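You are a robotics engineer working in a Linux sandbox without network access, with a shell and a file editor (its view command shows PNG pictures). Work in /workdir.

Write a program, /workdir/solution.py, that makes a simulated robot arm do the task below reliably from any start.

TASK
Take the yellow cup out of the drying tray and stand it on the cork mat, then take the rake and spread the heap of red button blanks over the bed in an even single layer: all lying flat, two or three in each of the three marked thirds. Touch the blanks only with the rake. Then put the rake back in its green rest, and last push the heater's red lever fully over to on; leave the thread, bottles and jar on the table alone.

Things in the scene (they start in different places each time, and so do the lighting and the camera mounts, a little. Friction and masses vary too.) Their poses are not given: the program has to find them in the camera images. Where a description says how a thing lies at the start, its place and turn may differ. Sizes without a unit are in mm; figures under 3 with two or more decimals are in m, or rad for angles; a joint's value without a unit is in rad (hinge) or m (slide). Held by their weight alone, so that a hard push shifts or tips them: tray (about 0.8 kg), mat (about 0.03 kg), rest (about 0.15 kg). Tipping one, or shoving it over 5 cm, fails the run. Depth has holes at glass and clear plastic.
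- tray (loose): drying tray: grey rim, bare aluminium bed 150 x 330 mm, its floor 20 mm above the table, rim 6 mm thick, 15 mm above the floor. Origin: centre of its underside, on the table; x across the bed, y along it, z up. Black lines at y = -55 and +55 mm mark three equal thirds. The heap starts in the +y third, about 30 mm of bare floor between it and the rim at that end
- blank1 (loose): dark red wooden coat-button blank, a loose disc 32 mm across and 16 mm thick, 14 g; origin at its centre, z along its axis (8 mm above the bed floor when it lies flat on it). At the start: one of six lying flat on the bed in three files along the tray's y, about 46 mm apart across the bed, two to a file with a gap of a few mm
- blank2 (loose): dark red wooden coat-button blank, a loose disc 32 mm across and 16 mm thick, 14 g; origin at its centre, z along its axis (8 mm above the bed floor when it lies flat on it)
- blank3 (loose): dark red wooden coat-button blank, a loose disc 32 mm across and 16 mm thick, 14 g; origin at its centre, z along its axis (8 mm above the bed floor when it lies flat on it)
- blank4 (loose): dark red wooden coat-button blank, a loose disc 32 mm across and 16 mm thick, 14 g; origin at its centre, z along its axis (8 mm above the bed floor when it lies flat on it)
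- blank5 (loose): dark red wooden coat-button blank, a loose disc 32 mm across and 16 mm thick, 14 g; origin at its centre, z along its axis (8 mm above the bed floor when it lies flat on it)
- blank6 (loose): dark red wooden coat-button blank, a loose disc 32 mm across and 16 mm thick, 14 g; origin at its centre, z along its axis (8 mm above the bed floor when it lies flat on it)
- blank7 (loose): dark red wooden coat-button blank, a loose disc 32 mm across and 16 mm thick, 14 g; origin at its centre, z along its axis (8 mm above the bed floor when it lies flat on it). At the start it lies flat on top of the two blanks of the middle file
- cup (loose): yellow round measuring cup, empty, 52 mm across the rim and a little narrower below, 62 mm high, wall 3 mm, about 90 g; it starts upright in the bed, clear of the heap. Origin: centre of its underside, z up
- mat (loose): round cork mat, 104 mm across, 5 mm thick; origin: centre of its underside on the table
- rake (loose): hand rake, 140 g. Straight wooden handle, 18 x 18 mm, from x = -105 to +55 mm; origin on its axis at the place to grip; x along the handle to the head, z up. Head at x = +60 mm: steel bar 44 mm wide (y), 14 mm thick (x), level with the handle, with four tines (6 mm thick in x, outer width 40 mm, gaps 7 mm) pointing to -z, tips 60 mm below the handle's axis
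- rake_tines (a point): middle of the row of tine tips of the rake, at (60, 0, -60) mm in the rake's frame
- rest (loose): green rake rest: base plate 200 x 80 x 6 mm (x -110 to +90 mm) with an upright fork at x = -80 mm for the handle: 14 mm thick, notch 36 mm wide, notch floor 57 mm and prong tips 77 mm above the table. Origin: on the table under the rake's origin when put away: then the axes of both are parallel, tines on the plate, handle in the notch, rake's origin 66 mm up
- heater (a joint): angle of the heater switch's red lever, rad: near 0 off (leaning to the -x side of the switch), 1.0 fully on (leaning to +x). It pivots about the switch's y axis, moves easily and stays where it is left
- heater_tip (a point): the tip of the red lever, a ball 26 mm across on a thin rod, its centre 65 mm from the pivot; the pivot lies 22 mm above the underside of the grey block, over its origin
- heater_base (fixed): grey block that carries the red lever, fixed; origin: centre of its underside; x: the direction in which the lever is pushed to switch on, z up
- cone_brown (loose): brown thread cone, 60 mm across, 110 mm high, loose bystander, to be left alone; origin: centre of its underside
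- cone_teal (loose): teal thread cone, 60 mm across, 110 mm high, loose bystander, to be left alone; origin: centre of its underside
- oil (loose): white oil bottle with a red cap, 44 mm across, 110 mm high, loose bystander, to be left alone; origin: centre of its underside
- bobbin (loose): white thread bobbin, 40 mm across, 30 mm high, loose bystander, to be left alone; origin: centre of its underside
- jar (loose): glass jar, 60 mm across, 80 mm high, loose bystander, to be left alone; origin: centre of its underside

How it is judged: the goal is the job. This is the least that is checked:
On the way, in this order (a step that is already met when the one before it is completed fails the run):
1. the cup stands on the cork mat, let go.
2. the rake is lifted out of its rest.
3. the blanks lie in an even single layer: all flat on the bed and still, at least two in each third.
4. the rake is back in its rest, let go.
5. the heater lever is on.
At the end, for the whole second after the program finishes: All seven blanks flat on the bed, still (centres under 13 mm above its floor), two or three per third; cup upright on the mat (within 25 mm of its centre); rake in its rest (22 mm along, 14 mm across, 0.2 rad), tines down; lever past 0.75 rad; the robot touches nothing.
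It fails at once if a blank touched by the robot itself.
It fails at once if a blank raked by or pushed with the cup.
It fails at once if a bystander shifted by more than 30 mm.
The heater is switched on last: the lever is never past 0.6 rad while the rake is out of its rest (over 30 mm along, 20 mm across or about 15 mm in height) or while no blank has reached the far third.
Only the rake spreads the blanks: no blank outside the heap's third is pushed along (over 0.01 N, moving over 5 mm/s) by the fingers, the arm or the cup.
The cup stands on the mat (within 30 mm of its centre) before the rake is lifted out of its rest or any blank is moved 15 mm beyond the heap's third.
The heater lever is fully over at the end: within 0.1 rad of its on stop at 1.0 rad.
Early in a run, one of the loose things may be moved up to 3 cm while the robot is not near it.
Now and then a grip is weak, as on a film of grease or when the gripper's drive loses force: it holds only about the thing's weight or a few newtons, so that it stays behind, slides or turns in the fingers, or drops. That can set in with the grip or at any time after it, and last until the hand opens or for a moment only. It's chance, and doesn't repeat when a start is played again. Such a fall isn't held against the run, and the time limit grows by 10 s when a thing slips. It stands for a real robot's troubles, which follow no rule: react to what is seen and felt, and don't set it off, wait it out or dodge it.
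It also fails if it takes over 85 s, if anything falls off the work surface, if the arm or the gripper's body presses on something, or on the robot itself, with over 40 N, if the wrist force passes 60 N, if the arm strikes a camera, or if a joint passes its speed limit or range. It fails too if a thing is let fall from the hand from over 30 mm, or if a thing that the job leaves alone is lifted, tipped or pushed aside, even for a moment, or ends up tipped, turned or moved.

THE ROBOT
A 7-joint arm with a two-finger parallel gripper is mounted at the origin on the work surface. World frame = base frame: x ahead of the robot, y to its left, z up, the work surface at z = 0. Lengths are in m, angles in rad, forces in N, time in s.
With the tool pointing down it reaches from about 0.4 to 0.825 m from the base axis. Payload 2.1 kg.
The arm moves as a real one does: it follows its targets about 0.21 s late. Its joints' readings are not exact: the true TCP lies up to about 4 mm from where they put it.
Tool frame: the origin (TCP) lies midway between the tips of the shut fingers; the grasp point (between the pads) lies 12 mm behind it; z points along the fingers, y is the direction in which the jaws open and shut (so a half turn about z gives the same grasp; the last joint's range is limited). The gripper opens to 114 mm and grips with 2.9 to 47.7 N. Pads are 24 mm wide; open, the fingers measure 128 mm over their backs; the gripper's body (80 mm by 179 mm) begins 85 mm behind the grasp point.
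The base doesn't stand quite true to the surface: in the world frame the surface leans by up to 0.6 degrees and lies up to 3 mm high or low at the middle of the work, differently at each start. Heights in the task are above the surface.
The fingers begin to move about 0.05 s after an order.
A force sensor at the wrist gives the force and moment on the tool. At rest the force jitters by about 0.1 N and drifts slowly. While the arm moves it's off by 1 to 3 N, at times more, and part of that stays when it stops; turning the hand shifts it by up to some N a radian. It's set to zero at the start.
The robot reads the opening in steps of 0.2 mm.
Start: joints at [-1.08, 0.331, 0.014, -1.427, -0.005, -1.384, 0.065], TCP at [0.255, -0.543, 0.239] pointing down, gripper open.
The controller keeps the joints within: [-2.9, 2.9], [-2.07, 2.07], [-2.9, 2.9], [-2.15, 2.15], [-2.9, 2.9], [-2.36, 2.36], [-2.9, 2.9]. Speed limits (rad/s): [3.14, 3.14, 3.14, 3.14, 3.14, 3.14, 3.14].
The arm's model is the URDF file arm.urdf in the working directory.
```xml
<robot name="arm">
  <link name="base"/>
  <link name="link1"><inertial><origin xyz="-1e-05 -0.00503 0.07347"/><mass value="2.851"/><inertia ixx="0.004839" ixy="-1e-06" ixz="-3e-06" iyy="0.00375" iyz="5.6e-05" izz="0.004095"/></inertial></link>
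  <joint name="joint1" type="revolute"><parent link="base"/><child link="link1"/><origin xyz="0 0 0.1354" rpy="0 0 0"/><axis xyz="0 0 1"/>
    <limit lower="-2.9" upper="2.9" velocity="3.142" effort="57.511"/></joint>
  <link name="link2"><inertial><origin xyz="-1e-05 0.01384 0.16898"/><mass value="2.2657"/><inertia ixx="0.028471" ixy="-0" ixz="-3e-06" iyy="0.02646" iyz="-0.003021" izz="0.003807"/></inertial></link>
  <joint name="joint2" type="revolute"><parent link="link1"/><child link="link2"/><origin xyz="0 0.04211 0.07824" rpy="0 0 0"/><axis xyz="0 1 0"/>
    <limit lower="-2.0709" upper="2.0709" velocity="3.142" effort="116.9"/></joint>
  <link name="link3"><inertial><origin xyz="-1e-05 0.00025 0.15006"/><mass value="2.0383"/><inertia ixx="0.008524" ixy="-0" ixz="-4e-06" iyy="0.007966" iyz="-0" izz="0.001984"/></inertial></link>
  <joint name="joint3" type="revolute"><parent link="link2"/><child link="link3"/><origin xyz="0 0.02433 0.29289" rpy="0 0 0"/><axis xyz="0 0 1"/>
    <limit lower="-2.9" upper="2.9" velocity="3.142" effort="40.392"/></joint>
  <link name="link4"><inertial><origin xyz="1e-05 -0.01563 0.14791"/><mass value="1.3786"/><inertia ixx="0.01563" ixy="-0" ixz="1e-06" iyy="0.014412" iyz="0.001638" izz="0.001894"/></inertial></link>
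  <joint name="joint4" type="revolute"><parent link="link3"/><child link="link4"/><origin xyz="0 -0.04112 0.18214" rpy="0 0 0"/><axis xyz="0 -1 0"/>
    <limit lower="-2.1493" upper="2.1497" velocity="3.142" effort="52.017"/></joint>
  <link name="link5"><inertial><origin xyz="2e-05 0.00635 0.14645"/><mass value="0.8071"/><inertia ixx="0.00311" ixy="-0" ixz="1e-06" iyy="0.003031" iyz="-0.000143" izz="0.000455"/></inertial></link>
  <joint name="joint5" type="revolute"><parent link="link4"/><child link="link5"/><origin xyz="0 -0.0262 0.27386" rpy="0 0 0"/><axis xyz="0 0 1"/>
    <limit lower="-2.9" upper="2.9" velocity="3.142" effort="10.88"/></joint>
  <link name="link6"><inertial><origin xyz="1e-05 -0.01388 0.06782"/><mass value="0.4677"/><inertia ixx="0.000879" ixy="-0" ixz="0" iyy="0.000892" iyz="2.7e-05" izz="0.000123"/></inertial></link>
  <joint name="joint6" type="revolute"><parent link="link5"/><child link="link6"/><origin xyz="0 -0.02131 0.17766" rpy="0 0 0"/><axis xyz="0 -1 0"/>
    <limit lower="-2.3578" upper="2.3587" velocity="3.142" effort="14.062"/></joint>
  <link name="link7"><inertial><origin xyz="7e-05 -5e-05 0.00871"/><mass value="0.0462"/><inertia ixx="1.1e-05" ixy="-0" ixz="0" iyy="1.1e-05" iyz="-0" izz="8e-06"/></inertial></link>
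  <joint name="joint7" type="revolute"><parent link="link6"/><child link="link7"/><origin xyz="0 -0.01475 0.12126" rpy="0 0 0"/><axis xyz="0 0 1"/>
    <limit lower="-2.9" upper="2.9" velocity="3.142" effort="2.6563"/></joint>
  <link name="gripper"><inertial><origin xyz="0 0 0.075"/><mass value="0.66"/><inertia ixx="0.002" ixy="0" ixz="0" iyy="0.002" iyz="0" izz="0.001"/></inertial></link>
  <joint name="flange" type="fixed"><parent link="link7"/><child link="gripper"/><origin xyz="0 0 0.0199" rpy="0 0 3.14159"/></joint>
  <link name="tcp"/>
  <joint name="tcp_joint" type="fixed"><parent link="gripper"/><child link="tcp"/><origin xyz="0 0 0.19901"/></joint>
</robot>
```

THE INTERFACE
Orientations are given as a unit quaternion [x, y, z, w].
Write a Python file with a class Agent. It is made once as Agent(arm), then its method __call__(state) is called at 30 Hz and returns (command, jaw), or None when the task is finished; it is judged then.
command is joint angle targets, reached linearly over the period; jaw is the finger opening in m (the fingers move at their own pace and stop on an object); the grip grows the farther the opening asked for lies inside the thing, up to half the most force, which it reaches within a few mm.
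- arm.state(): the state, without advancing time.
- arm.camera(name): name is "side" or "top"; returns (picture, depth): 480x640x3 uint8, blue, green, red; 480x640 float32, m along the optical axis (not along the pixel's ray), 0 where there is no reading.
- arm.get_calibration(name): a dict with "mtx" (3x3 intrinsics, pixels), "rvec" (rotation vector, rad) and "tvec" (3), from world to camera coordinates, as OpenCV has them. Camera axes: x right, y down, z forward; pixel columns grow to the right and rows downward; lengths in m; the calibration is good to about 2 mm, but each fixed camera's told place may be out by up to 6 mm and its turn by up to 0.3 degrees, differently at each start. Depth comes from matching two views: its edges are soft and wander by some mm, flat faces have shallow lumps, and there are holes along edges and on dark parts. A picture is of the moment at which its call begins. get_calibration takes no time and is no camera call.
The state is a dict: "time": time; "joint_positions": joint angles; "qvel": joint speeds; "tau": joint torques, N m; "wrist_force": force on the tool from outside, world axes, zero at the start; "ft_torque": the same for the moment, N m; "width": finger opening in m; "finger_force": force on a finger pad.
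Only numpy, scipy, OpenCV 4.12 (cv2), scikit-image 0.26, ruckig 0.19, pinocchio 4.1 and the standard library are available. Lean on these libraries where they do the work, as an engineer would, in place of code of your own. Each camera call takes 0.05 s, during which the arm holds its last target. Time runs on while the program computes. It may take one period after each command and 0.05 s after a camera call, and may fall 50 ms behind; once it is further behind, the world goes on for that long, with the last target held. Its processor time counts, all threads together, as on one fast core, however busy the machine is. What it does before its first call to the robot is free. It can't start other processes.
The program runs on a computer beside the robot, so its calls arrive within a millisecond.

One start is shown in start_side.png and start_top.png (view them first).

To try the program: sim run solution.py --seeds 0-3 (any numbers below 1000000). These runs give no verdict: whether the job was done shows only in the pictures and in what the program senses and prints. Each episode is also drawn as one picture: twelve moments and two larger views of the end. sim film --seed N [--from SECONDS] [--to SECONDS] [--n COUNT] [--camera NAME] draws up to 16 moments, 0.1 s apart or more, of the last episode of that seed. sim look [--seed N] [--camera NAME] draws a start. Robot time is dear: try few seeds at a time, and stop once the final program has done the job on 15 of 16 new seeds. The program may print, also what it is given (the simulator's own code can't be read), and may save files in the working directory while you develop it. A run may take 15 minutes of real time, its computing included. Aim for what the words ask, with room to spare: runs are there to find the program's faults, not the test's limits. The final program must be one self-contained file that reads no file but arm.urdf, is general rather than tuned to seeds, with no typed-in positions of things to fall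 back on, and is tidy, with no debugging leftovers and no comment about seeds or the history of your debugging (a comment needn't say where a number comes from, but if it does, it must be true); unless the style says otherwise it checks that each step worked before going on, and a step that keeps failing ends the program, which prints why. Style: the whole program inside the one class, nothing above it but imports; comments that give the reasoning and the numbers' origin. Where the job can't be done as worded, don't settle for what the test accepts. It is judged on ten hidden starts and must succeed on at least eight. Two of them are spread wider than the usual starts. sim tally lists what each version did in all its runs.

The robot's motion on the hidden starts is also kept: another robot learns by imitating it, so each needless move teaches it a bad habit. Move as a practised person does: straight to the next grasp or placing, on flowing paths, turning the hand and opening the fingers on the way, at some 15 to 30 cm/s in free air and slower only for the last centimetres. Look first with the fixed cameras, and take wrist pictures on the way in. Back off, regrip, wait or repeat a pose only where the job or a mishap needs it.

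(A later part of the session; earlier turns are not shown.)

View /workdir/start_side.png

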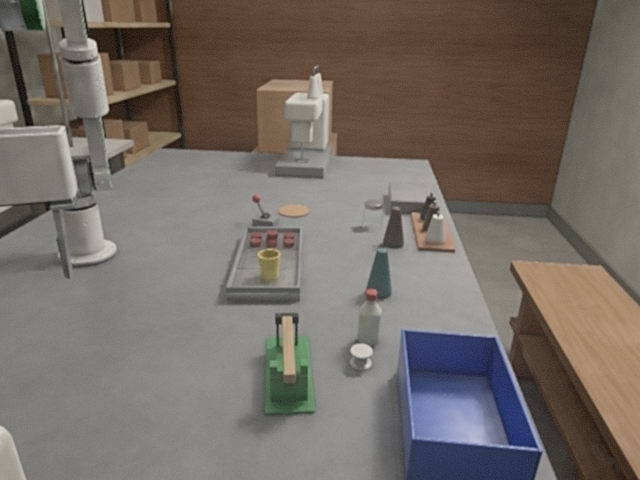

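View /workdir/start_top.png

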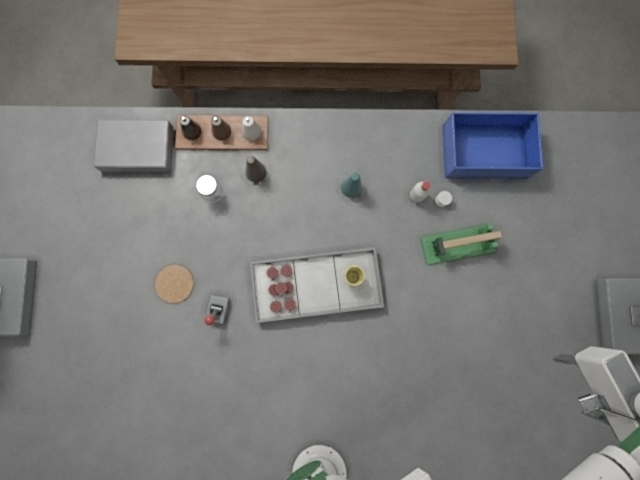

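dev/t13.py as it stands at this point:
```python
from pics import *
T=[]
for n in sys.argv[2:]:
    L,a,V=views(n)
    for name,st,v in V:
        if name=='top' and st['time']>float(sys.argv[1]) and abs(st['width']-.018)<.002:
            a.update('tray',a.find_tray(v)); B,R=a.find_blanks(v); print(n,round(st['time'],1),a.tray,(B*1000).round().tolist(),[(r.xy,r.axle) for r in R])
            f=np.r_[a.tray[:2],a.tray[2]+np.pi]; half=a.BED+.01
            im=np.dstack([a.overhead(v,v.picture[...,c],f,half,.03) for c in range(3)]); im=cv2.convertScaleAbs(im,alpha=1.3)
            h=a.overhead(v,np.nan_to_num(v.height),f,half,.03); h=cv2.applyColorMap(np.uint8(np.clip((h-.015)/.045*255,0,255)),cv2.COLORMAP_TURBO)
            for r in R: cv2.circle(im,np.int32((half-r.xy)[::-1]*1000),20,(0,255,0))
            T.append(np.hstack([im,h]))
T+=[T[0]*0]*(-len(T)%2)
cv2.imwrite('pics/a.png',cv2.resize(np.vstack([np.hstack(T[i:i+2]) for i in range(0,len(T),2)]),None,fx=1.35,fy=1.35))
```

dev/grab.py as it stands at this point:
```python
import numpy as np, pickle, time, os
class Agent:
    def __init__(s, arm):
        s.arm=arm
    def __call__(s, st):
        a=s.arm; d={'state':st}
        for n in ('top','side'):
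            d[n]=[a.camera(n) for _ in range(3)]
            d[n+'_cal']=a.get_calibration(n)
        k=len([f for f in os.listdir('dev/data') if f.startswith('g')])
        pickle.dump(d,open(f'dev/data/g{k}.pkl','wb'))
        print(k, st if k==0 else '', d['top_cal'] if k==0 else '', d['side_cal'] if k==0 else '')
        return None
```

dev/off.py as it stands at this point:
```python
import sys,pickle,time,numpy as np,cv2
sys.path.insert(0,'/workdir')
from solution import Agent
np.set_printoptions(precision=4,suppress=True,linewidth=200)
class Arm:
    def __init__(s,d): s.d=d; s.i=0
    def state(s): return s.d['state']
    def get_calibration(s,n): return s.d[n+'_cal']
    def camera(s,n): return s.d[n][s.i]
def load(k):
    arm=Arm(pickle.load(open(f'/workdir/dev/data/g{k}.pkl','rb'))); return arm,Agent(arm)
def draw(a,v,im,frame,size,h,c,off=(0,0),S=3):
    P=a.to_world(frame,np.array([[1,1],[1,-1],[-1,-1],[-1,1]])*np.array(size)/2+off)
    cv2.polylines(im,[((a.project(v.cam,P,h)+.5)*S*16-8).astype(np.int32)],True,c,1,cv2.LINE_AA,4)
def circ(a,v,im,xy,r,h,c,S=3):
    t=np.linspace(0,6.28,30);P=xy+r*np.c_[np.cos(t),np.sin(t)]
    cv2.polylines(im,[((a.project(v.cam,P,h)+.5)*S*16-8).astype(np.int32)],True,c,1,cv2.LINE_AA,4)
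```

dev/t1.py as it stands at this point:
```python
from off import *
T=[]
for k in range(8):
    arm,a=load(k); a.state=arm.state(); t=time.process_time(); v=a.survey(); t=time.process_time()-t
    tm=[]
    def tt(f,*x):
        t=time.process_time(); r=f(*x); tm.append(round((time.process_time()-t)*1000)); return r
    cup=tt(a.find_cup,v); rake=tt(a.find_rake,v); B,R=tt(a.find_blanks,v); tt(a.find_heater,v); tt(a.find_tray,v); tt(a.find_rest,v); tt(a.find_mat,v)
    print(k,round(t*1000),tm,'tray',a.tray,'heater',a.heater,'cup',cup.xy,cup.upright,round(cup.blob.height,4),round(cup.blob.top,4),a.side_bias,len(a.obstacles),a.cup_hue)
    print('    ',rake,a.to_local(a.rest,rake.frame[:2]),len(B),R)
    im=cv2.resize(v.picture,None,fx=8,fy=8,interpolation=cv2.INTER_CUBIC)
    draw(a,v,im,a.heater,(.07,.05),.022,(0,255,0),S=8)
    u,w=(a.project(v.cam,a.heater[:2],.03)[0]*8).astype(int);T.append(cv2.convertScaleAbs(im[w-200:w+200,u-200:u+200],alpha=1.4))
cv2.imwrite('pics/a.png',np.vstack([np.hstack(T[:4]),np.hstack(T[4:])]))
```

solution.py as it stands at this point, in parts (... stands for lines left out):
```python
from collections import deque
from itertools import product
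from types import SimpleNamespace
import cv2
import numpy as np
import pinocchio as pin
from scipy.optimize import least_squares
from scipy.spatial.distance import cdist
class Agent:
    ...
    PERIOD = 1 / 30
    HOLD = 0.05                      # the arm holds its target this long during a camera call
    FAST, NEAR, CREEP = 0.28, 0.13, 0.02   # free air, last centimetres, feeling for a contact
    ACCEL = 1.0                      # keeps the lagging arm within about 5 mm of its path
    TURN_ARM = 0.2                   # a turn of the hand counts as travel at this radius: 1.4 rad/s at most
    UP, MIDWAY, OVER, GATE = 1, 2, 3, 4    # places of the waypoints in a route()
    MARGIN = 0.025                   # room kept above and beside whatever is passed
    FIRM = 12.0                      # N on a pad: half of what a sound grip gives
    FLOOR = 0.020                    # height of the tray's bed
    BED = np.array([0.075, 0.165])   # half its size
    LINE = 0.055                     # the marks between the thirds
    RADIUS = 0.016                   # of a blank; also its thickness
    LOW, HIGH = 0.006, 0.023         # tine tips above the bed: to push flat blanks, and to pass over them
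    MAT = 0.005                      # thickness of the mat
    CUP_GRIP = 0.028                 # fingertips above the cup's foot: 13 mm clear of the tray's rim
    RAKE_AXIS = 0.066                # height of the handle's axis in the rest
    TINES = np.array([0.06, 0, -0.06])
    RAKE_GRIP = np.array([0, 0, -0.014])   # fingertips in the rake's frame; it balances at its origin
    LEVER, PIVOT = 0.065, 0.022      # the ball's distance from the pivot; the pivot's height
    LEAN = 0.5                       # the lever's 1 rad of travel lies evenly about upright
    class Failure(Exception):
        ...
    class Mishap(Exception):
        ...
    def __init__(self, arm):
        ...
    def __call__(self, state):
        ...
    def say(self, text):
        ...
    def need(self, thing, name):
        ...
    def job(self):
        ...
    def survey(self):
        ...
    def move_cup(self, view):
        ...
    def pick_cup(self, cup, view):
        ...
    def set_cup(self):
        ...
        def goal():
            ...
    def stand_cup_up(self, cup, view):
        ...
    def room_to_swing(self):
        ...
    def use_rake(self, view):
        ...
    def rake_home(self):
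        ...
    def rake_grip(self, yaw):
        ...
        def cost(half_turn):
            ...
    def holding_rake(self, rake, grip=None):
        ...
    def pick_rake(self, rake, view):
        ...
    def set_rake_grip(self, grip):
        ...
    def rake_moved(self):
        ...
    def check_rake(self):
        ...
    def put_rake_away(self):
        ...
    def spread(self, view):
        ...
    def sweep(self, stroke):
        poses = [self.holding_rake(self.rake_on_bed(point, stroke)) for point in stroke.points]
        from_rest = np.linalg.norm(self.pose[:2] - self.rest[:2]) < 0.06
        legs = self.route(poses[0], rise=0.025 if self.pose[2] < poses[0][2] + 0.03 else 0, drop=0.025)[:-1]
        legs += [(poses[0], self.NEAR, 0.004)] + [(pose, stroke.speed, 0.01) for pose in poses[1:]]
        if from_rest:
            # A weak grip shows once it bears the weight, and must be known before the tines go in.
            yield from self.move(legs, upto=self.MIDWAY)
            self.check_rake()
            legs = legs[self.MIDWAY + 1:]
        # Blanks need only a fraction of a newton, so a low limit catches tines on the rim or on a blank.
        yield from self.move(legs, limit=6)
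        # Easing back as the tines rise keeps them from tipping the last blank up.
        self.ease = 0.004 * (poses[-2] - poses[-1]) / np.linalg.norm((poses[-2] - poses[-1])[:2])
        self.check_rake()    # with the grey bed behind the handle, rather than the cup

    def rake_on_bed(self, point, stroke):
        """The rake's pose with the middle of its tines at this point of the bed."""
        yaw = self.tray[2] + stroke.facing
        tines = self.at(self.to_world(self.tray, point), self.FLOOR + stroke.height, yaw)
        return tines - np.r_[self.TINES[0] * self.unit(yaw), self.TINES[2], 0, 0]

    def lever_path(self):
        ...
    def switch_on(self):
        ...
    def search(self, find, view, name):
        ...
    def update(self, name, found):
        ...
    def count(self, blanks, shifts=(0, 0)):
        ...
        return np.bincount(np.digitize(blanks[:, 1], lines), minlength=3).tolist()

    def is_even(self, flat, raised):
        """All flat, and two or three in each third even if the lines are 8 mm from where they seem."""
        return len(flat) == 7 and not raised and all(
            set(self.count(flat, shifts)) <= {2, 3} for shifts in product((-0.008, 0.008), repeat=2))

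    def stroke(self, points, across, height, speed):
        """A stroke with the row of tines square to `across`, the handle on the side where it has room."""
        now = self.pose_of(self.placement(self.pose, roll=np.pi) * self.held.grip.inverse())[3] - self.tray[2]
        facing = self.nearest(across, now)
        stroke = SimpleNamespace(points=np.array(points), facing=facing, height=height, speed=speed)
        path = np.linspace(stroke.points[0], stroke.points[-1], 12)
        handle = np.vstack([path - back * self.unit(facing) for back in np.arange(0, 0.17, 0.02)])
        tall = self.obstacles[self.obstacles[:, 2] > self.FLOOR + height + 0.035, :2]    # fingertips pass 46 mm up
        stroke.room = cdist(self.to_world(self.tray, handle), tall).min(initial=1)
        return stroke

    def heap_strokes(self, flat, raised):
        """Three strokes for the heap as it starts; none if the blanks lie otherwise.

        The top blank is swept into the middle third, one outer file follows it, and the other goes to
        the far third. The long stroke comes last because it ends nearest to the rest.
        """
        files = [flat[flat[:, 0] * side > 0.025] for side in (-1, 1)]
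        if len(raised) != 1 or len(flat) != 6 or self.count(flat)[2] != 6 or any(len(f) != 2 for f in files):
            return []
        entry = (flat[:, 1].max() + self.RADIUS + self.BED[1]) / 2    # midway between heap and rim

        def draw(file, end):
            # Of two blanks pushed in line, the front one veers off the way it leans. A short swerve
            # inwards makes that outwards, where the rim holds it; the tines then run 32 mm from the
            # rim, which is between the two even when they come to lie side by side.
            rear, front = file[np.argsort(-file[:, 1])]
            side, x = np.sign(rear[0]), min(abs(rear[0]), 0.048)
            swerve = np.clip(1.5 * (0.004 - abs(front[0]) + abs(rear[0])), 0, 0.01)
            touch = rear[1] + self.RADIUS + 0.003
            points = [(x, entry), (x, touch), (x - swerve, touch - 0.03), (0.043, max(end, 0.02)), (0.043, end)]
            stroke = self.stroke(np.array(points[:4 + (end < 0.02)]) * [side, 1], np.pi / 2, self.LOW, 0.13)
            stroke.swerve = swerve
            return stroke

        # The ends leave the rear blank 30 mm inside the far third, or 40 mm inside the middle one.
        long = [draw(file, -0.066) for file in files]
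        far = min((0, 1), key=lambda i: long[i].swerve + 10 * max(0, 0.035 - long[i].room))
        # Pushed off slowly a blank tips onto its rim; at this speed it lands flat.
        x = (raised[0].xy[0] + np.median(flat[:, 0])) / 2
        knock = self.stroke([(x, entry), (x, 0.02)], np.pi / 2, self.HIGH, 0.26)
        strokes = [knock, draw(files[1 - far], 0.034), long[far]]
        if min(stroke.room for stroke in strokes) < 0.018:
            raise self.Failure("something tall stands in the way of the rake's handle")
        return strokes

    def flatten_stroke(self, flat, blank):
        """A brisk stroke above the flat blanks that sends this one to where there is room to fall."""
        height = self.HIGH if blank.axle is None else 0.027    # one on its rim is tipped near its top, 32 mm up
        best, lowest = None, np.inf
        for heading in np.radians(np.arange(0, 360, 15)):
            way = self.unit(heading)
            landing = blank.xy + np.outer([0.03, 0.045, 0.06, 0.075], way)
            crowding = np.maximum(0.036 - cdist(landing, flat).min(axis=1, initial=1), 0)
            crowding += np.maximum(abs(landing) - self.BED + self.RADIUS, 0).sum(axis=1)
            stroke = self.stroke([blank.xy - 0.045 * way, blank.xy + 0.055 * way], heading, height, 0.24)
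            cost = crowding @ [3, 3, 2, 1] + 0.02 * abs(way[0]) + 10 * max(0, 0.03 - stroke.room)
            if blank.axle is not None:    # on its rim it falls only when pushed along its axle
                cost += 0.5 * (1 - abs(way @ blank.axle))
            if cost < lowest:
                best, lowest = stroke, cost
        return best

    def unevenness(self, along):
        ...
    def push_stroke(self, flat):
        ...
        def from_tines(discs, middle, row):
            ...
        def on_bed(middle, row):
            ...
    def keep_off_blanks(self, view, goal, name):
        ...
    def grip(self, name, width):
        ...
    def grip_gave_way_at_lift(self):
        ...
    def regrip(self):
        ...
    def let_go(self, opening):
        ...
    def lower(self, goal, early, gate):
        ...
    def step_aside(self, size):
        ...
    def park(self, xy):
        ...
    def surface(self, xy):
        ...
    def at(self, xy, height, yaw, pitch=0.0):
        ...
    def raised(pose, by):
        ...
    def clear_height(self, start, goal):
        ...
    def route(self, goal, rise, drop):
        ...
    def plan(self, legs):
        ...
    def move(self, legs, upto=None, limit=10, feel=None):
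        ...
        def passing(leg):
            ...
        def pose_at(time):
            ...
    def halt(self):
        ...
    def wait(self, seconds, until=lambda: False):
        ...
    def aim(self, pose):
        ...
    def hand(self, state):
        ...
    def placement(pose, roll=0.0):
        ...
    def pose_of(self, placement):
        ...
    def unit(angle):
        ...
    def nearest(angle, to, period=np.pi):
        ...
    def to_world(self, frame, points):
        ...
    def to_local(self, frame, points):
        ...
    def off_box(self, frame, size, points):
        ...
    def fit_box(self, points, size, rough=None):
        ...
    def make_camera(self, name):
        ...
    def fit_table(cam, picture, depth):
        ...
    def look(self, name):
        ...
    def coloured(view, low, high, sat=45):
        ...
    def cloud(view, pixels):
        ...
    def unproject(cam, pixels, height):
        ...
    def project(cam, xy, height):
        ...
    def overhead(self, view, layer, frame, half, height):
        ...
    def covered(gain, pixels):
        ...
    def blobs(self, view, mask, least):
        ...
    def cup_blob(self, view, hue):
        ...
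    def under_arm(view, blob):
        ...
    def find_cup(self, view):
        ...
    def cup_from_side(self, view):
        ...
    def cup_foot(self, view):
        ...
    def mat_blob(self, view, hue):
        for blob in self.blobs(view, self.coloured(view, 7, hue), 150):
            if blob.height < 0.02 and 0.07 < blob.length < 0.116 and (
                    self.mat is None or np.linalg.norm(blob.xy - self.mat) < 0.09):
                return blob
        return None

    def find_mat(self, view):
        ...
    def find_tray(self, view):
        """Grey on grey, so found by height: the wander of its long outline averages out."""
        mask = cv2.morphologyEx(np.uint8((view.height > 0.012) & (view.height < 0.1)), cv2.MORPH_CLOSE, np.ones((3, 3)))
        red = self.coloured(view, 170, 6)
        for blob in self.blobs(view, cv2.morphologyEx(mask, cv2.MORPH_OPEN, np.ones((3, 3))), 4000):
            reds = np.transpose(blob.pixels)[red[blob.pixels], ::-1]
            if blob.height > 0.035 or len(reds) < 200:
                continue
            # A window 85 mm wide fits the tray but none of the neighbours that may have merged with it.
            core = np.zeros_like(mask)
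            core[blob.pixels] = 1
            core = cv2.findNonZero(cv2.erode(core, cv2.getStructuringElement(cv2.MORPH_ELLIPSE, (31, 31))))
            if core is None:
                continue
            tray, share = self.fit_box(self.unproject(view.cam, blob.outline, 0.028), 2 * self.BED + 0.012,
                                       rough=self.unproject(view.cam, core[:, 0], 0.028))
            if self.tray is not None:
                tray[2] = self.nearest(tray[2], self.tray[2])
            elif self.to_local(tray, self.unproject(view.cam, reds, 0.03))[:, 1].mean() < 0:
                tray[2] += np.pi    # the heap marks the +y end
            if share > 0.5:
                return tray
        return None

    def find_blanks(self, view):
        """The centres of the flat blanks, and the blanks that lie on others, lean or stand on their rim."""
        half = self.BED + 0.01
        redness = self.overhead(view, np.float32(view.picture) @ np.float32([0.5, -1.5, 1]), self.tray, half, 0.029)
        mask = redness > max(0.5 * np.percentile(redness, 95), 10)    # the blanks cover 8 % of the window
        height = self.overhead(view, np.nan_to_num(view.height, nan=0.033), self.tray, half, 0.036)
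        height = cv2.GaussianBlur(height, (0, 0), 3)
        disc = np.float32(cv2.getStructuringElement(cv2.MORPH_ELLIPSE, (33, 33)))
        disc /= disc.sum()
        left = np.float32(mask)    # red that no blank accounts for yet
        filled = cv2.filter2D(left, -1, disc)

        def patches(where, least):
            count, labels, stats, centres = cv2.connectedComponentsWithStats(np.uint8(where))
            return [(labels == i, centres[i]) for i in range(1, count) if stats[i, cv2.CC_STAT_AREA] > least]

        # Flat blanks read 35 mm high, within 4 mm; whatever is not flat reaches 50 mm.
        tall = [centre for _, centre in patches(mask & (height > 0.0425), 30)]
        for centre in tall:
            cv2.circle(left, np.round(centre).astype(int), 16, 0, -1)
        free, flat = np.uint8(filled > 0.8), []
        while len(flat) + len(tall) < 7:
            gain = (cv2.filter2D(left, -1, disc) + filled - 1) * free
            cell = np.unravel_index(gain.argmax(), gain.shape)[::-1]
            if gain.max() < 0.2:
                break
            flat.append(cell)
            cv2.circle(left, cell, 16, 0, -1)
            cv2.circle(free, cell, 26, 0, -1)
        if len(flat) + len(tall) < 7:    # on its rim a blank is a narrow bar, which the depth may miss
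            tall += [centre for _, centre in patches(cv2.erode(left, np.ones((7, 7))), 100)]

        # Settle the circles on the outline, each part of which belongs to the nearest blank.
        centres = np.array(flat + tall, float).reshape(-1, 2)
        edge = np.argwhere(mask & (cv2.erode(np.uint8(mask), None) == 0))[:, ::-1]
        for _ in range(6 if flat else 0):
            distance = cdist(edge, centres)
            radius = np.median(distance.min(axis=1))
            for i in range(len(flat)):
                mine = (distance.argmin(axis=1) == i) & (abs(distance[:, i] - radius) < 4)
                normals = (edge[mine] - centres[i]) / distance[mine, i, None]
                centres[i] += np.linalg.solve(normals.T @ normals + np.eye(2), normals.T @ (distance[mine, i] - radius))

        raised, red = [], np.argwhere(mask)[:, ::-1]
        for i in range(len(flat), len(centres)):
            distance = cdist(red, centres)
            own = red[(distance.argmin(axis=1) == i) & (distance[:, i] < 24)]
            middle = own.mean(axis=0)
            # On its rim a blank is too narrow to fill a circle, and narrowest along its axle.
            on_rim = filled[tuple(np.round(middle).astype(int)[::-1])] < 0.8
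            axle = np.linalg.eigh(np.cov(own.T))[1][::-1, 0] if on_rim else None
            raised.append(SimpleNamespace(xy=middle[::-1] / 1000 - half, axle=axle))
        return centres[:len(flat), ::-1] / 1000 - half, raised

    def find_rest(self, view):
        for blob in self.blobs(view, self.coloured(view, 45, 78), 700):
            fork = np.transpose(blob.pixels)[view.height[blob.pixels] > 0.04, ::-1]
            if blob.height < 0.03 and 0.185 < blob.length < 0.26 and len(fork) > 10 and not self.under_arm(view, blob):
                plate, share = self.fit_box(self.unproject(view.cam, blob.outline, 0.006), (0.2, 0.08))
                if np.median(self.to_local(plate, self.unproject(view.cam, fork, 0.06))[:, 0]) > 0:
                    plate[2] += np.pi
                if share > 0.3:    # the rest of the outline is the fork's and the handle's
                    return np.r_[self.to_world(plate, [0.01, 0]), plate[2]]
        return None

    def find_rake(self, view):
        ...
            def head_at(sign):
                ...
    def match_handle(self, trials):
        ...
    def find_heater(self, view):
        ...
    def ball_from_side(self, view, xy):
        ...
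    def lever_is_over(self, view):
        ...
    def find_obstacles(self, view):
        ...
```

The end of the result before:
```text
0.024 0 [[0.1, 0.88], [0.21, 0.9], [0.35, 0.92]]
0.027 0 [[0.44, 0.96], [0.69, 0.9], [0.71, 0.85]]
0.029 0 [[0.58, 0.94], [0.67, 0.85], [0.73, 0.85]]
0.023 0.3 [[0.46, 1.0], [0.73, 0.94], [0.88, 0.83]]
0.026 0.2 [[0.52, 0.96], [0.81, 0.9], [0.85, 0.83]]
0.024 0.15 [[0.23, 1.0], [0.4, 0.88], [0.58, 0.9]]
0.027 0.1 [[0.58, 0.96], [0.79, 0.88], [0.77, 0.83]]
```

```bash
cd /workdir; python3 - <<'E'
s=open('/workdir/solution.py').read()
def cut(a,b,new):
    global s
    i=s.index(a); j=s.index(b,i); s=s[:i]+new+s[j:]
def rep(a,b):
    global s
    assert s.count(a)==1,a
    s=s.replace(a,b)
cut("    def stroke(self","    def heap_strokes",'''    def stroke(self, points, across, heights, speed):
        """A stroke with the tines' row square to `across`; `room` is the handle's distance from tall things."""
        now = self.pose_of(self.placement(self.pose, roll=np.pi) * self.held.grip.inverse())[3] - self.tray[2]
        facing = self.nearest(across, now)
        points = np.c_[points, np.broadcast_to(heights, len(points))]
        path = np.linspace(points[0, :2], points[-1, :2], 12)
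        handle = np.vstack([path - back * self.unit(facing) for back in np.arange(0, 0.17, 0.02)])
        # The fingertips pass 46 mm above the tine tips, the handle 51 mm.
        tall = self.obstacles[self.obstacles[:, 2] > self.FLOOR + points[:, 2].min() + 0.035, :2]
        room = cdist(self.to_world(self.tray, handle), tall).min(initial=1)
        return SimpleNamespace(points=points, facing=facing, speed=speed, room=room)

''')
rep("self.rake_on_bed(point, stroke)","self.rake_on_bed(point, stroke.facing)")
cut("    def rake_on_bed","        return tines -",'''    def rake_on_bed(self, point, facing):
        """The rake's pose with the middle of its tine tips at this (x, y, height) of the bed."""
        yaw = self.tray[2] + facing
        tines = self.at(self.to_world(self.tray, point[:2]), self.FLOOR + point[2], yaw)
''')
cut("        height = self.HIGH if blank.axle is None","            if cost < lowest:",'''        if blank.axle is None:
            run, heights, speed = (-0.045, 0.055), self.HIGH, 0.24
        else:
            # On its rim it would only slide on a smooth bed, unless struck near its top (32 mm) by tines
            # that rise, so that their friction lifts its back. The run-up is what that speed needs.
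            run, heights, speed = (-0.07, -0.036, 0.055), (0.021, 0.021, 0.039), 0.32
        best, lowest = None, np.inf
        for heading in np.radians(np.arange(0, 360, 15)):
            way = self.unit(heading)
            landing = blank.xy + np.outer([0.03, 0.045, 0.06, 0.075], way)
            crowding = np.maximum(0.036 - cdist(landing, flat).min(axis=1, initial=1), 0)
            crowding += np.maximum(abs(landing) - self.BED + self.RADIUS, 0).sum(axis=1)
            stroke = self.stroke(blank.xy + np.outer(run, way), heading, heights, speed)
            cost = crowding @ [3, 3, 2, 1] + 0.02 * abs(way[0]) + 10 * max(0, 0.035 - stroke.room)
            if blank.axle is not None:    # pushed across its axle it rolls
                cost += 0.5 * (1 - abs(way @ blank.axle))
''')
cut("        def patches(where, least):","        free, flat =",'''        def patches(where, least):
            count, labels, stats, _ = cv2.connectedComponentsWithStats(np.uint8(where))
            return [np.argwhere(labels == i)[:, ::-1] for i in range(1, count) if stats[i, cv2.CC_STAT_AREA] > least]

        # Flat blanks read 35 mm high, within 4 mm; whatever is not flat reaches 50 mm.
        tall = patches(mask & (height > 0.0425), 30)
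        for patch in tall:
            cv2.circle(left, np.round(patch.mean(axis=0)).astype(int), 16, 0, -1)
''')
rep('''            tall += [centre for _, centre in patches(cv2.erode(left, np.ones((7, 7))), 100)]''','''            tall += patches(cv2.erode(left, np.ones((7, 7))), 100)''')
rep("centres = np.array(flat + tall, float)","centres = np.array(flat + [patch.mean(axis=0) for patch in tall], float)")
cut("        raised, red = [], np.argwhere(mask)","        return centres[:len(flat), ::-1]",'''        raised, red = [], np.argwhere(mask)[:, ::-1]
        distance = cdist(red, centres)
        for i, patch in enumerate(tall, len(flat)):
            own = red[(distance.argmin(axis=1) == i) & (distance[:, i] < 24)]
            # The top of a blank on its rim is a ridge, twice as long as wide, square to its axle.
            spread, axes = np.linalg.eigh(np.cov(patch.T))
            raised.append(SimpleNamespace(xy=own.mean(axis=0)[::-1] / 1000 - half,
                                          axle=axes[::-1, 0] if spread[0] < 0.42 * spread[1] else None))
''')
rep('''            if blob.height < 0.03 and 0.185 < blob.length < 0.26 and len(fork) > 10 and not self.under_arm(view, blob):
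''','''            # A first sighting only tells which way to go, so that one may be partly hidden.
            whole = blob.length > 0.185 and not self.under_arm(view, blob)
            if blob.height < 0.03 and blob.length < 0.26 and len(fork) > 10 and (whole or self.rest is None):
''')
rep('''            if blob.height < 0.02 and 0.07 < blob.length < 0.116 and (
                    self.mat is None or np.linalg.norm(blob.xy - self.mat) < 0.09):''','''            # At first it is whole; later a part of it will do, near where it was.
            if blob.height < 0.02 and 0.07 < blob.length < 0.116 and (
                    blob.width > 0.09 if self.mat is None else np.linalg.norm(blob.xy - self.mat) < 0.09):''')
rep('''                tray[2] = self.nearest(tray[2], self.tray[2])
''','''                tray[2] = self.nearest(tray[2], self.tray[2])
                if (abs(tray - self.tray) < [0.004, 0.004, 0.025]).all():    # not moved: only scatter
                    tray = (tray + self.tray) / 2
''')
open('/workdir/solution.py','w').write(s)
E
python3 dev/t13.py 33 a9ea b185 | cut -c1-12,150-; cat > dev/grab.py <<'E'
import numpy as np, pickle, hashlib
class Agent:
    def __init__(s, arm): s.arm=arm
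    def __call__(s, st):
        a=s.arm; d={'state':st}
        for n in ('top','side'):
            d[n]=[a.camera(n)]; d[n+'_cal']=a.get_calibration(n)
        k=hashlib.md5(np.asarray(d['top_cal']['tvec']).tobytes()).hexdigest()[:4]
        pickle.dump(d,open(f'dev/data/g_{k}.pkl','wb')); print(k)
E
sim run dev/grab.py --seeds 100-147 | grep -v -e peaks -e printed | paste - - | awk '{printf "%s%s ", $2, $NF}'
cat > dev/t1.py <<'E'
from off import *
import glob
from types import SimpleNamespace as NS
for f in sorted(glob.glob('dev/data/g_*.pkl')):
    k=f.split('/g')[1][:-4]; arm,a=load(k); a.state=arm.state()
    try: v=a.survey()
    except Exception as e: print(k,'FAIL',repr(e)); continue
    cup=a.find_cup(v); rake=a.find_rake(v); B,R=a.find_blanks(v)
    a.pose=np.r_[a.rest[:2],.05,-1.57,0]; a.held=NS(); a.set_rake_grip(a.rake_grip(a.rest[2]))
    try: S=a.heap_strokes(B,R)
    except Exception as e: S=[]; print(e)
    wood=[np.percentile(v.sat[b.pixels],30) for b in a.blobs(v,a.coloured(v,10,27,35),150) if .13<b.length<.18]
    print(k,'tray',a.tray.round(2),'heat',a.heater.round(2),'rest',a.rest.round(2),'mat',a.mat.round(2),cup.mouth,a.cup_hue,'rake',None if rake is None else (rake.in_rest,(a.to_local(a.rest,rake.frame[:2])*1000).round()),wood,len(B),len(R),'axle' if R and R[0].axle is not None else '',[round(s.room,2) for s in S],None if a.cup_bias is None else (a.cup_bias*1000).round(),None if a.ball_bias is None else a.ball_bias.round())
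E
echo; python3 dev/t1.py | sed 's/np.float64//g; s/array//g'
```

```text
a9ea 39.8 [ 4]), array([-0.1786, -0.9839]))]
a9ea 44.7 [  ]), array([ 0.0793, -0.9969]))]
a9ea 49.1 [ 9]), None)]
a9ea 53.1 [ 3]), array([-0.0258, -0.9997]))]
a9ea 57.5 [ 3]), array([-0.0869, -0.9962]))]
a9ea 62.3 [  ]), array([ 0.0496, -0.9988]))]
a9ea 66.6 [ 8]), array([-0.0052, -1.    ]))]
b185 41.4 [ 8]), array([ 0.2297, -0.9733]))]
b185 46.2 [ 
100:f9f2 101:d3bc 102:7511 103:ccab 104:d482 105:7600 106:fedb 107:64a1 108:b273 109:b4c2 110:28e5 111:615c 112:a22c 113:6e9e 114:25b1 115:40fb 116:4d06 117:5437 118:f5e9 119:1c14 120:7fe8 121:fff1 122:81a6 123:e0c0 124:ebc4 125:2dc7 126:13f1 127:39ba 128:ce33 129:25c7 130:b69d 131:6d97 132:7305 133:47ea 134:bd2e 135:e7ef 136:b646 137:e188 138:23d4 139:90c5 140:e350 141:d137 142:a04b 143:364e 144:45d4 145:a3c4 146:946c 147:9134 runrun 
_13f1 tray [0.59 0.08 0.2 ] heat [ 0.39  0.27 -0.2 ] rest [ 0.55 -0.41  1.62] mat [0.53 0.38] None 15.5 rake (True, ([-2., -1.])) [(50.0)] 6 1  [(0.15), (0.15), (0.11)] [-2. -9. 36.] [-1. -1.]
_1c14 tray [0.59 0.02 6.14] heat [ 0.54  0.44 -0.2 ] rest [ 0.54 -0.43  1.31] mat [0.56 0.32] None 18.0 rake (True, ([-3., -4.])) [(53.0)] 6 1  [(0.16), (0.18), (0.11)] [ -0. -15.  31.] [ 0. -2.]
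_23d4 tray [0.47 0.07 0.19] heat [0.6  0.27 0.16] rest [ 0.43 -0.33  1.37] mat [0.39 0.35] None 16.5 rake (True, ([0., 1.])) [(46.0)] 6 1  [(0.13), (0.08), (0.17)] [-5. -6. 37.] [-2. -1.]
_25b1 tray [ 0.68 -0.08  0.08] heat [ 0.49  0.26 -0.26] rest [ 0.55 -0.44  1.53] mat [0.34 0.27] None 20.0 rake (True, ([-2.,  1.])) [(53.0)] 6 1  [(0.13), (0.09), (0.15)] [ 5.  4. 41.] [ 3. -2.]
_25c7 tray [0.65 0.05 0.16] heat [ 0.45  0.23 -0.26] rest [ 0.44 -0.34  1.71] mat [0.54 0.44] None 18.0 rake (True, ([0., 0.])) [(51.0)] 6 1  [(0.12), (0.16), (0.04)] [ -2. -16.  37.] [1. 1.]
_28e5 tray [ 0.64 -0.07  6.29] heat [0.52 0.28 0.16] rest [ 0.47 -0.48  1.35] mat [0.5  0.43] None 18.0 rake (True, ([-3.,  3.])) [(50.0)] 6 1  [(0.12), (0.08), (0.15)] [ 14. -23.  22.] [ 4. -2.]
_2dc7 tray [ 0.6  -0.02  6.16] heat [ 0.45  0.41 -0.2 ] rest [ 0.5  -0.41  1.31] mat [0.5  0.26] None 16.5 rake (True, ([ 1., -0.])) [(49.0)] 6 1  [(0.12), (0.17), (0.08)] [ 4. -3. 41.] [ 3. -2.]
_364e FAIL Failure('cannot see the rake rest')
_39ba tray [0.54 0.01 0.17] heat [0.47 0.35 0.13] rest [ 0.65 -0.29  1.42] mat [0.36 0.39] None 16.5 rake (True, ([-1., -2.])) [(55.0)] 6 1 axle [(0.2), (0.2), (0.14)] [  7. -28.  24.] [0. 0.]
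_40fb tray [0.49 0.06 0.13] heat [ 0.62  0.29 -0.32] rest [ 0.6  -0.35  1.66] mat [0.37 0.4 ] None 17.5 rake (True, ([ 5., -1.])) [(54.0)] 6 1  [(0.15), (0.19), (0.11)] [  6. -17.  27.] [ 0. -1.]
_45d4 tray [0.54 0.08 6.11] heat [0.55 0.42 0.43] rest [ 0.47 -0.29  1.51] mat [0.32 0.3 ] None 17.0 rake (True, ([ 0., -0.])) [(53.0)] 6 1  [(0.16), (0.16), (0.14)] [  9. -12.  36.] [3. 0.]
_47ea tray [0.64 0.04 0.02] heat [ 0.46  0.48 -0.23] rest [ 0.42 -0.25  1.36] mat [0.54 0.3 ] None 17.5 rake (True, ([-2., -0.])) [(51.0)] 6 1  [(0.12), (0.08), (0.17)] [ -2. -16.  38.] [-1. -1.]
_4d06 tray [0.5  0.14 0.18] heat [ 0.56  0.39 -0.23] rest [ 0.48 -0.29  1.43] mat [0.39 0.45] None 15.5 rake (True, ([ 2., -0.])) [(42.0)] 6 1  [(0.12), (0.1), (0.15)] [  3. -13.  37.] [ 1. -0.]
_5437 tray [0.55 0.06 6.22] heat [ 0.56  0.31 -0.44] rest [ 0.45 -0.48  1.47] mat [0.52 0.44] None 17.0 rake (True, ([-1., -4.])) [(51.0)] 6 1  [(0.1), (0.11), (0.1)] [  8. -12.  37.] [ 2. -1.]
_615c FAIL Failure('cannot see the rake rest')
_64a1 tray [0.59 0.1  0.09] heat [ 0.55  0.42 -0.02] rest [ 0.53 -0.49  1.67] mat [0.39 0.38] None 20.0 rake (True, ([ 4., -1.])) [(57.0)] 6 1 axle [(0.14), (0.17), (0.09)] [-7. -2. 37.] [-1. -1.]
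_6d97 tray [0.54 0.07 6.14] heat [0.39 0.3  0.01] rest [ 0.54 -0.36  1.6 ] mat [0.54 0.38] None 18.0 rake (True, ([-3.,  1.])) [(53.900000000000006)] 6 1  [(0.2), (0.16), (0.15)] [  3. -13.  28.] [ 2. -1.]
_6e9e tray [ 0.57 -0.04  0.04] heat [ 0.48  0.36 -0.32] rest [ 0.47 -0.34  1.39] mat [0.62 0.25] None 17.5 rake (True, ([-3.,  0.])) [(46.0)] 6 1  [(0.15), (0.1), (0.15)] [ -8. -19.  27.] [-3. -0.]
_7305 tray [ 0.61 -0.04  0.14] heat [0.51 0.31 0.19] rest [ 0.59 -0.34  1.31] mat [0.54 0.42] None 21.0 rake (True, ([ 1., -1.])) [(52.0)] 6 1  [(0.1), (0.09), (0.1)] [-8.  2. 40.] [-3. -1.]
_7511 tray [0.65 0.02 6.21] heat [ 0.46  0.27 -0.47] rest [ 0.39 -0.35  1.82] mat [0.56 0.33] None 18.5 rake (True, ([-5.,  2.])) [(43.5)] 6 1  [(0.13), (0.14), (0.08)] [ -5. -26.  31.] [-2.  1.]
_7600 tray [ 0.49 -0.01  0.01] heat [0.6  0.28 0.07] rest [ 0.47 -0.51  1.43] mat [0.41 0.41] None 17.5 rake (True, ([ 0., -1.])) [(58.0)] 6 1  [(0.16), (0.14), (0.19)] [ -5. -18.  36.] [-3.  0.]
_7fe8 tray [ 0.66 -0.04  0.06] heat [ 0.55  0.21 -0.05] rest [ 0.42 -0.49  1.67] mat [0.38 0.26] None 17.5 rake (True, ([ 3., -2.])) [(50.0)] 6 1  [(0.13), (0.12), (0.08)] [-12.  -0.  37.] [-4. -1.]
_81a6 FAIL Failure('cannot see the cup')
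_90c5 tray [ 0.54 -0.11  6.1 ] heat [ 0.51  0.24 -0.32] rest [ 0.55 -0.46  1.59] mat [0.62 0.32] None 18.0 rake (True, ([-1.,  1.])) [(48.0)] 6 1  [(0.22), (0.2), (0.18)] [-3.  2. 35.] [-1. -2.]
_9134 tray [0.52 0.03 0.03] heat [0.52 0.44 0.4 ] rest [ 0.43 -0.38  1.38] mat [0.48 0.31] None 16.5 rake (True, ([-4., -4.])) [(51.0)] 6 1  [(0.21), (0.17), (0.24)] [-1.  0. 37.] [-1. -1.]
_946c tray [ 0.57 -0.03  6.22] heat [ 0.52  0.31 -0.05] rest [ 0.4  -0.41  1.54] mat [0.38 0.35] None 17.5 rake (True, ([ 3., -1.])) [(56.0)] 6 1  [(0.17), (0.13), (0.19)] [ -6. -15.  37.] [-2.  0.]
_a04b tray [ 0.54 -0.01  0.19] heat [0.59 0.31 0.01] rest [ 0.56 -0.36  1.38] mat [0.47 0.27] None 16.5 rake (True, ([-2., -3.])) [(52.0)] 6 1  [(0.17), (0.15), (0.17)] None [ 0. -1.]
_a22c tray [0.51 0.12 6.1 ] heat [0.38 0.4  0.34] rest [ 0.49 -0.29  1.59] mat [0.5  0.42] None 17.5 rake (True, ([ 6., -1.])) [(54.0)] 6 1  [(0.19), (0.17), (0.14)] [  4. -11.  35.] [0. 0.]
_a3c4 tray [0.56 0.05 6.17] heat [0.59 0.38 0.04] rest [ 0.48 -0.36  1.27] mat [0.38 0.42] None 19.5 rake (True, ([-6., -3.])) [(55.0)] 6 1 axle [(0.17), (0.12), (0.18)] [ -4. -12.  35.] [-2. -1.]
_b273 tray [ 0.59 -0.05  6.23] heat [ 0.52  0.24 -0.26] rest [ 0.53 -0.44  1.83] mat [0.35 0.4 ] None 20.5 rake (True, ([ 2., -3.])) [(52.0)] 6 1  [(0.15), (0.15), (0.11)] [ 4.  4. 35.] [ 2. -1.]
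_b4c2 tray [ 0.58 -0.1   6.22] heat [ 0.5   0.41 -0.32] rest [ 0.4  -0.45  1.46] mat [0.61 0.24] None 18.5 rake (True, ([ 3., -2.])) [(48.0)] 6 1  [(0.13), (0.18), (0.09)] [ 2.  2. 36.] [ 1. -2.]
_b646 FAIL Failure('cannot see the cup')
_b69d tray [ 0.64 -0.03  6.25] heat [ 0.37  0.32 -0.17] rest [ 0.47 -0.41  1.63] mat [0.48 0.28] None 21.0 rake (True, ([-2., -3.])) [(53.0)] 6 1  [(0.12), (0.16), (0.07)] [  2. -18.  40.] [0. 1.]
_bd2e tray [0.61 0.04 0.12] heat [ 0.35  0.32 -0.23] rest [ 0.52 -0.36  1.58] mat [0.49 0.43] None 17.0 rake (True, ([-7., -1.])) [(43.0)] 6 1  [(0.14), (0.1), (0.13)] [ 8. -7. 32.] [ 4. -2.]
_ccab tray [ 0.5  -0.09  0.14] heat [0.51 0.38 0.04] rest [ 0.37 -0.29  1.63] mat [0.33 0.41] None 19.5 rake (True, ([-0., -1.])) [(52.0)] 6 1  [(0.17), (0.12), (0.1)] [ -6. -15.  33.] [-3. -1.]
_ce33 tray [ 0.48 -0.07  6.25] heat [0.61 0.35 0.16] rest [ 0.45 -0.39  1.86] mat [0.48 0.32] None 16.5 rake (True, ([-7.,  2.])) [(57.0)] 6 1  [(0.28), (0.23), (0.16)] [-5. -8. 32.] [-2. -1.]
_d137 tray [0.52 0.1  6.16] heat [0.37 0.4  0.07] rest [ 0.57 -0.38  1.47] mat [0.52 0.37] None 17.5 rake (True, ([ 0., -2.])) [(51.0)] 6 1  [(0.15), (0.18), (0.12)] None [ 3. -2.]
_d3bc tray [ 0.61 -0.1   0.04] heat [0.5  0.45 0.28] rest [ 0.39 -0.45  1.7 ] mat [0.47 0.29] None 17.5 rake (True, ([-6.,  2.])) [(45.0)] 6 1  [(0.11), (0.16), (0.07)] [ -3. -24.  23.] [-2.  0.]
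_d482 tray [0.57 0.05 6.14] heat [ 0.43  0.34 -0.17] rest [ 0.52 -0.29  1.64] mat [0.64 0.3 ] None 20.0 rake (True, ([-3., -3.])) [(48.0)] 6 1  [(0.18), (0.19), (0.14)] [ -1. -13.  34.] [-1. -1.]
_e0c0 tray [0.58 0.01 6.16] heat [0.41 0.47 0.16] rest [ 0.44 -0.31  1.29] mat [0.57 0.27] None 18.0 rake (True, ([ 2., -1.])) [(52.0)] 6 1  [(0.12), (0.17), (0.08)] [  1. -18.  35.] [1. 0.]
_e188 tray [ 0.49 -0.11  0.05] heat [0.45 0.46 0.31] rest [ 0.46 -0.49  1.78] mat [0.6 0.4] None 17.5 rake (True, ([-1., -3.])) [(54.0)] 6 1  [(0.21), (0.17), (0.2)] [ 10. -16.  34.] [1. 0.]
_e350 tray [0.54 0.12 6.18] heat [0.37 0.3  0.04] rest [ 0.48 -0.42  1.83] mat [0.49 0.42] None 17.0 rake (True, ([ 1., -2.])) [(49.0)] 6 1  [(0.13), (0.08), (0.15)] [ 9. -9. 36.] [ 3. -2.]
_e7ef tray [0.66 0.01 0.2 ] heat [0.56 0.43 0.25] rest [ 0.57 -0.39  1.27] mat [0.42 0.32] None 20.5 rake (True, ([-5., -4.])) [(59.0)] 6 1  [(0.07), (0.08), (0.03)] [ 0.  2. 43.] [ 1. -3.]
_ebc4 FAIL Failure('cannot see the rake rest')
_f5e9 tray [ 0.48 -0.04  6.16] heat [0.58 0.27 0.28] rest [ 0.44 -0.39  1.63] mat [0.51 0.41] None 15.0 rake (True, ([ 2., -2.])) [(52.0)] 6 1  [(0.15), (0.15), (0.17)] [ 9. -9. 39.] [ 3. -1.]
_f9f2 tray [0.61 0.06 6.1 ] heat [ 0.41  0.3  -0.08] rest [ 0.61 -0.33  1.85] mat [0.51 0.4 ] None 20.5 rake (True, ([-0., -1.])) [(47.0)] 6 1 axle [(0.16), (0.12), (0.18)] [-2. -2. 36.] [-0. -2.]
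_fedb tray [ 0.59 -0.07  6.26] heat [0.51 0.42 0.43] rest [ 0.48 -0.45  1.75] mat [0.41 0.34] None 19.0 rake (True, ([-6.,  0.])) [(57.0)] 6 1  [(0.12), (0.08), (0.17)] [ 1. -5. 40.] [-0. -1.]
_fff1 tray [ 0.62 -0.1   0.03] heat [0.4  0.4  0.52] rest [ 0.42 -0.48  1.31] mat [0.62 0.23] None 17.5 rake (True, ([ 4., -1.])) [(53.0)] 6 1  [(0.12), (0.07), (0.15)] [ 5. -1. 37.] [0. 0.]
```

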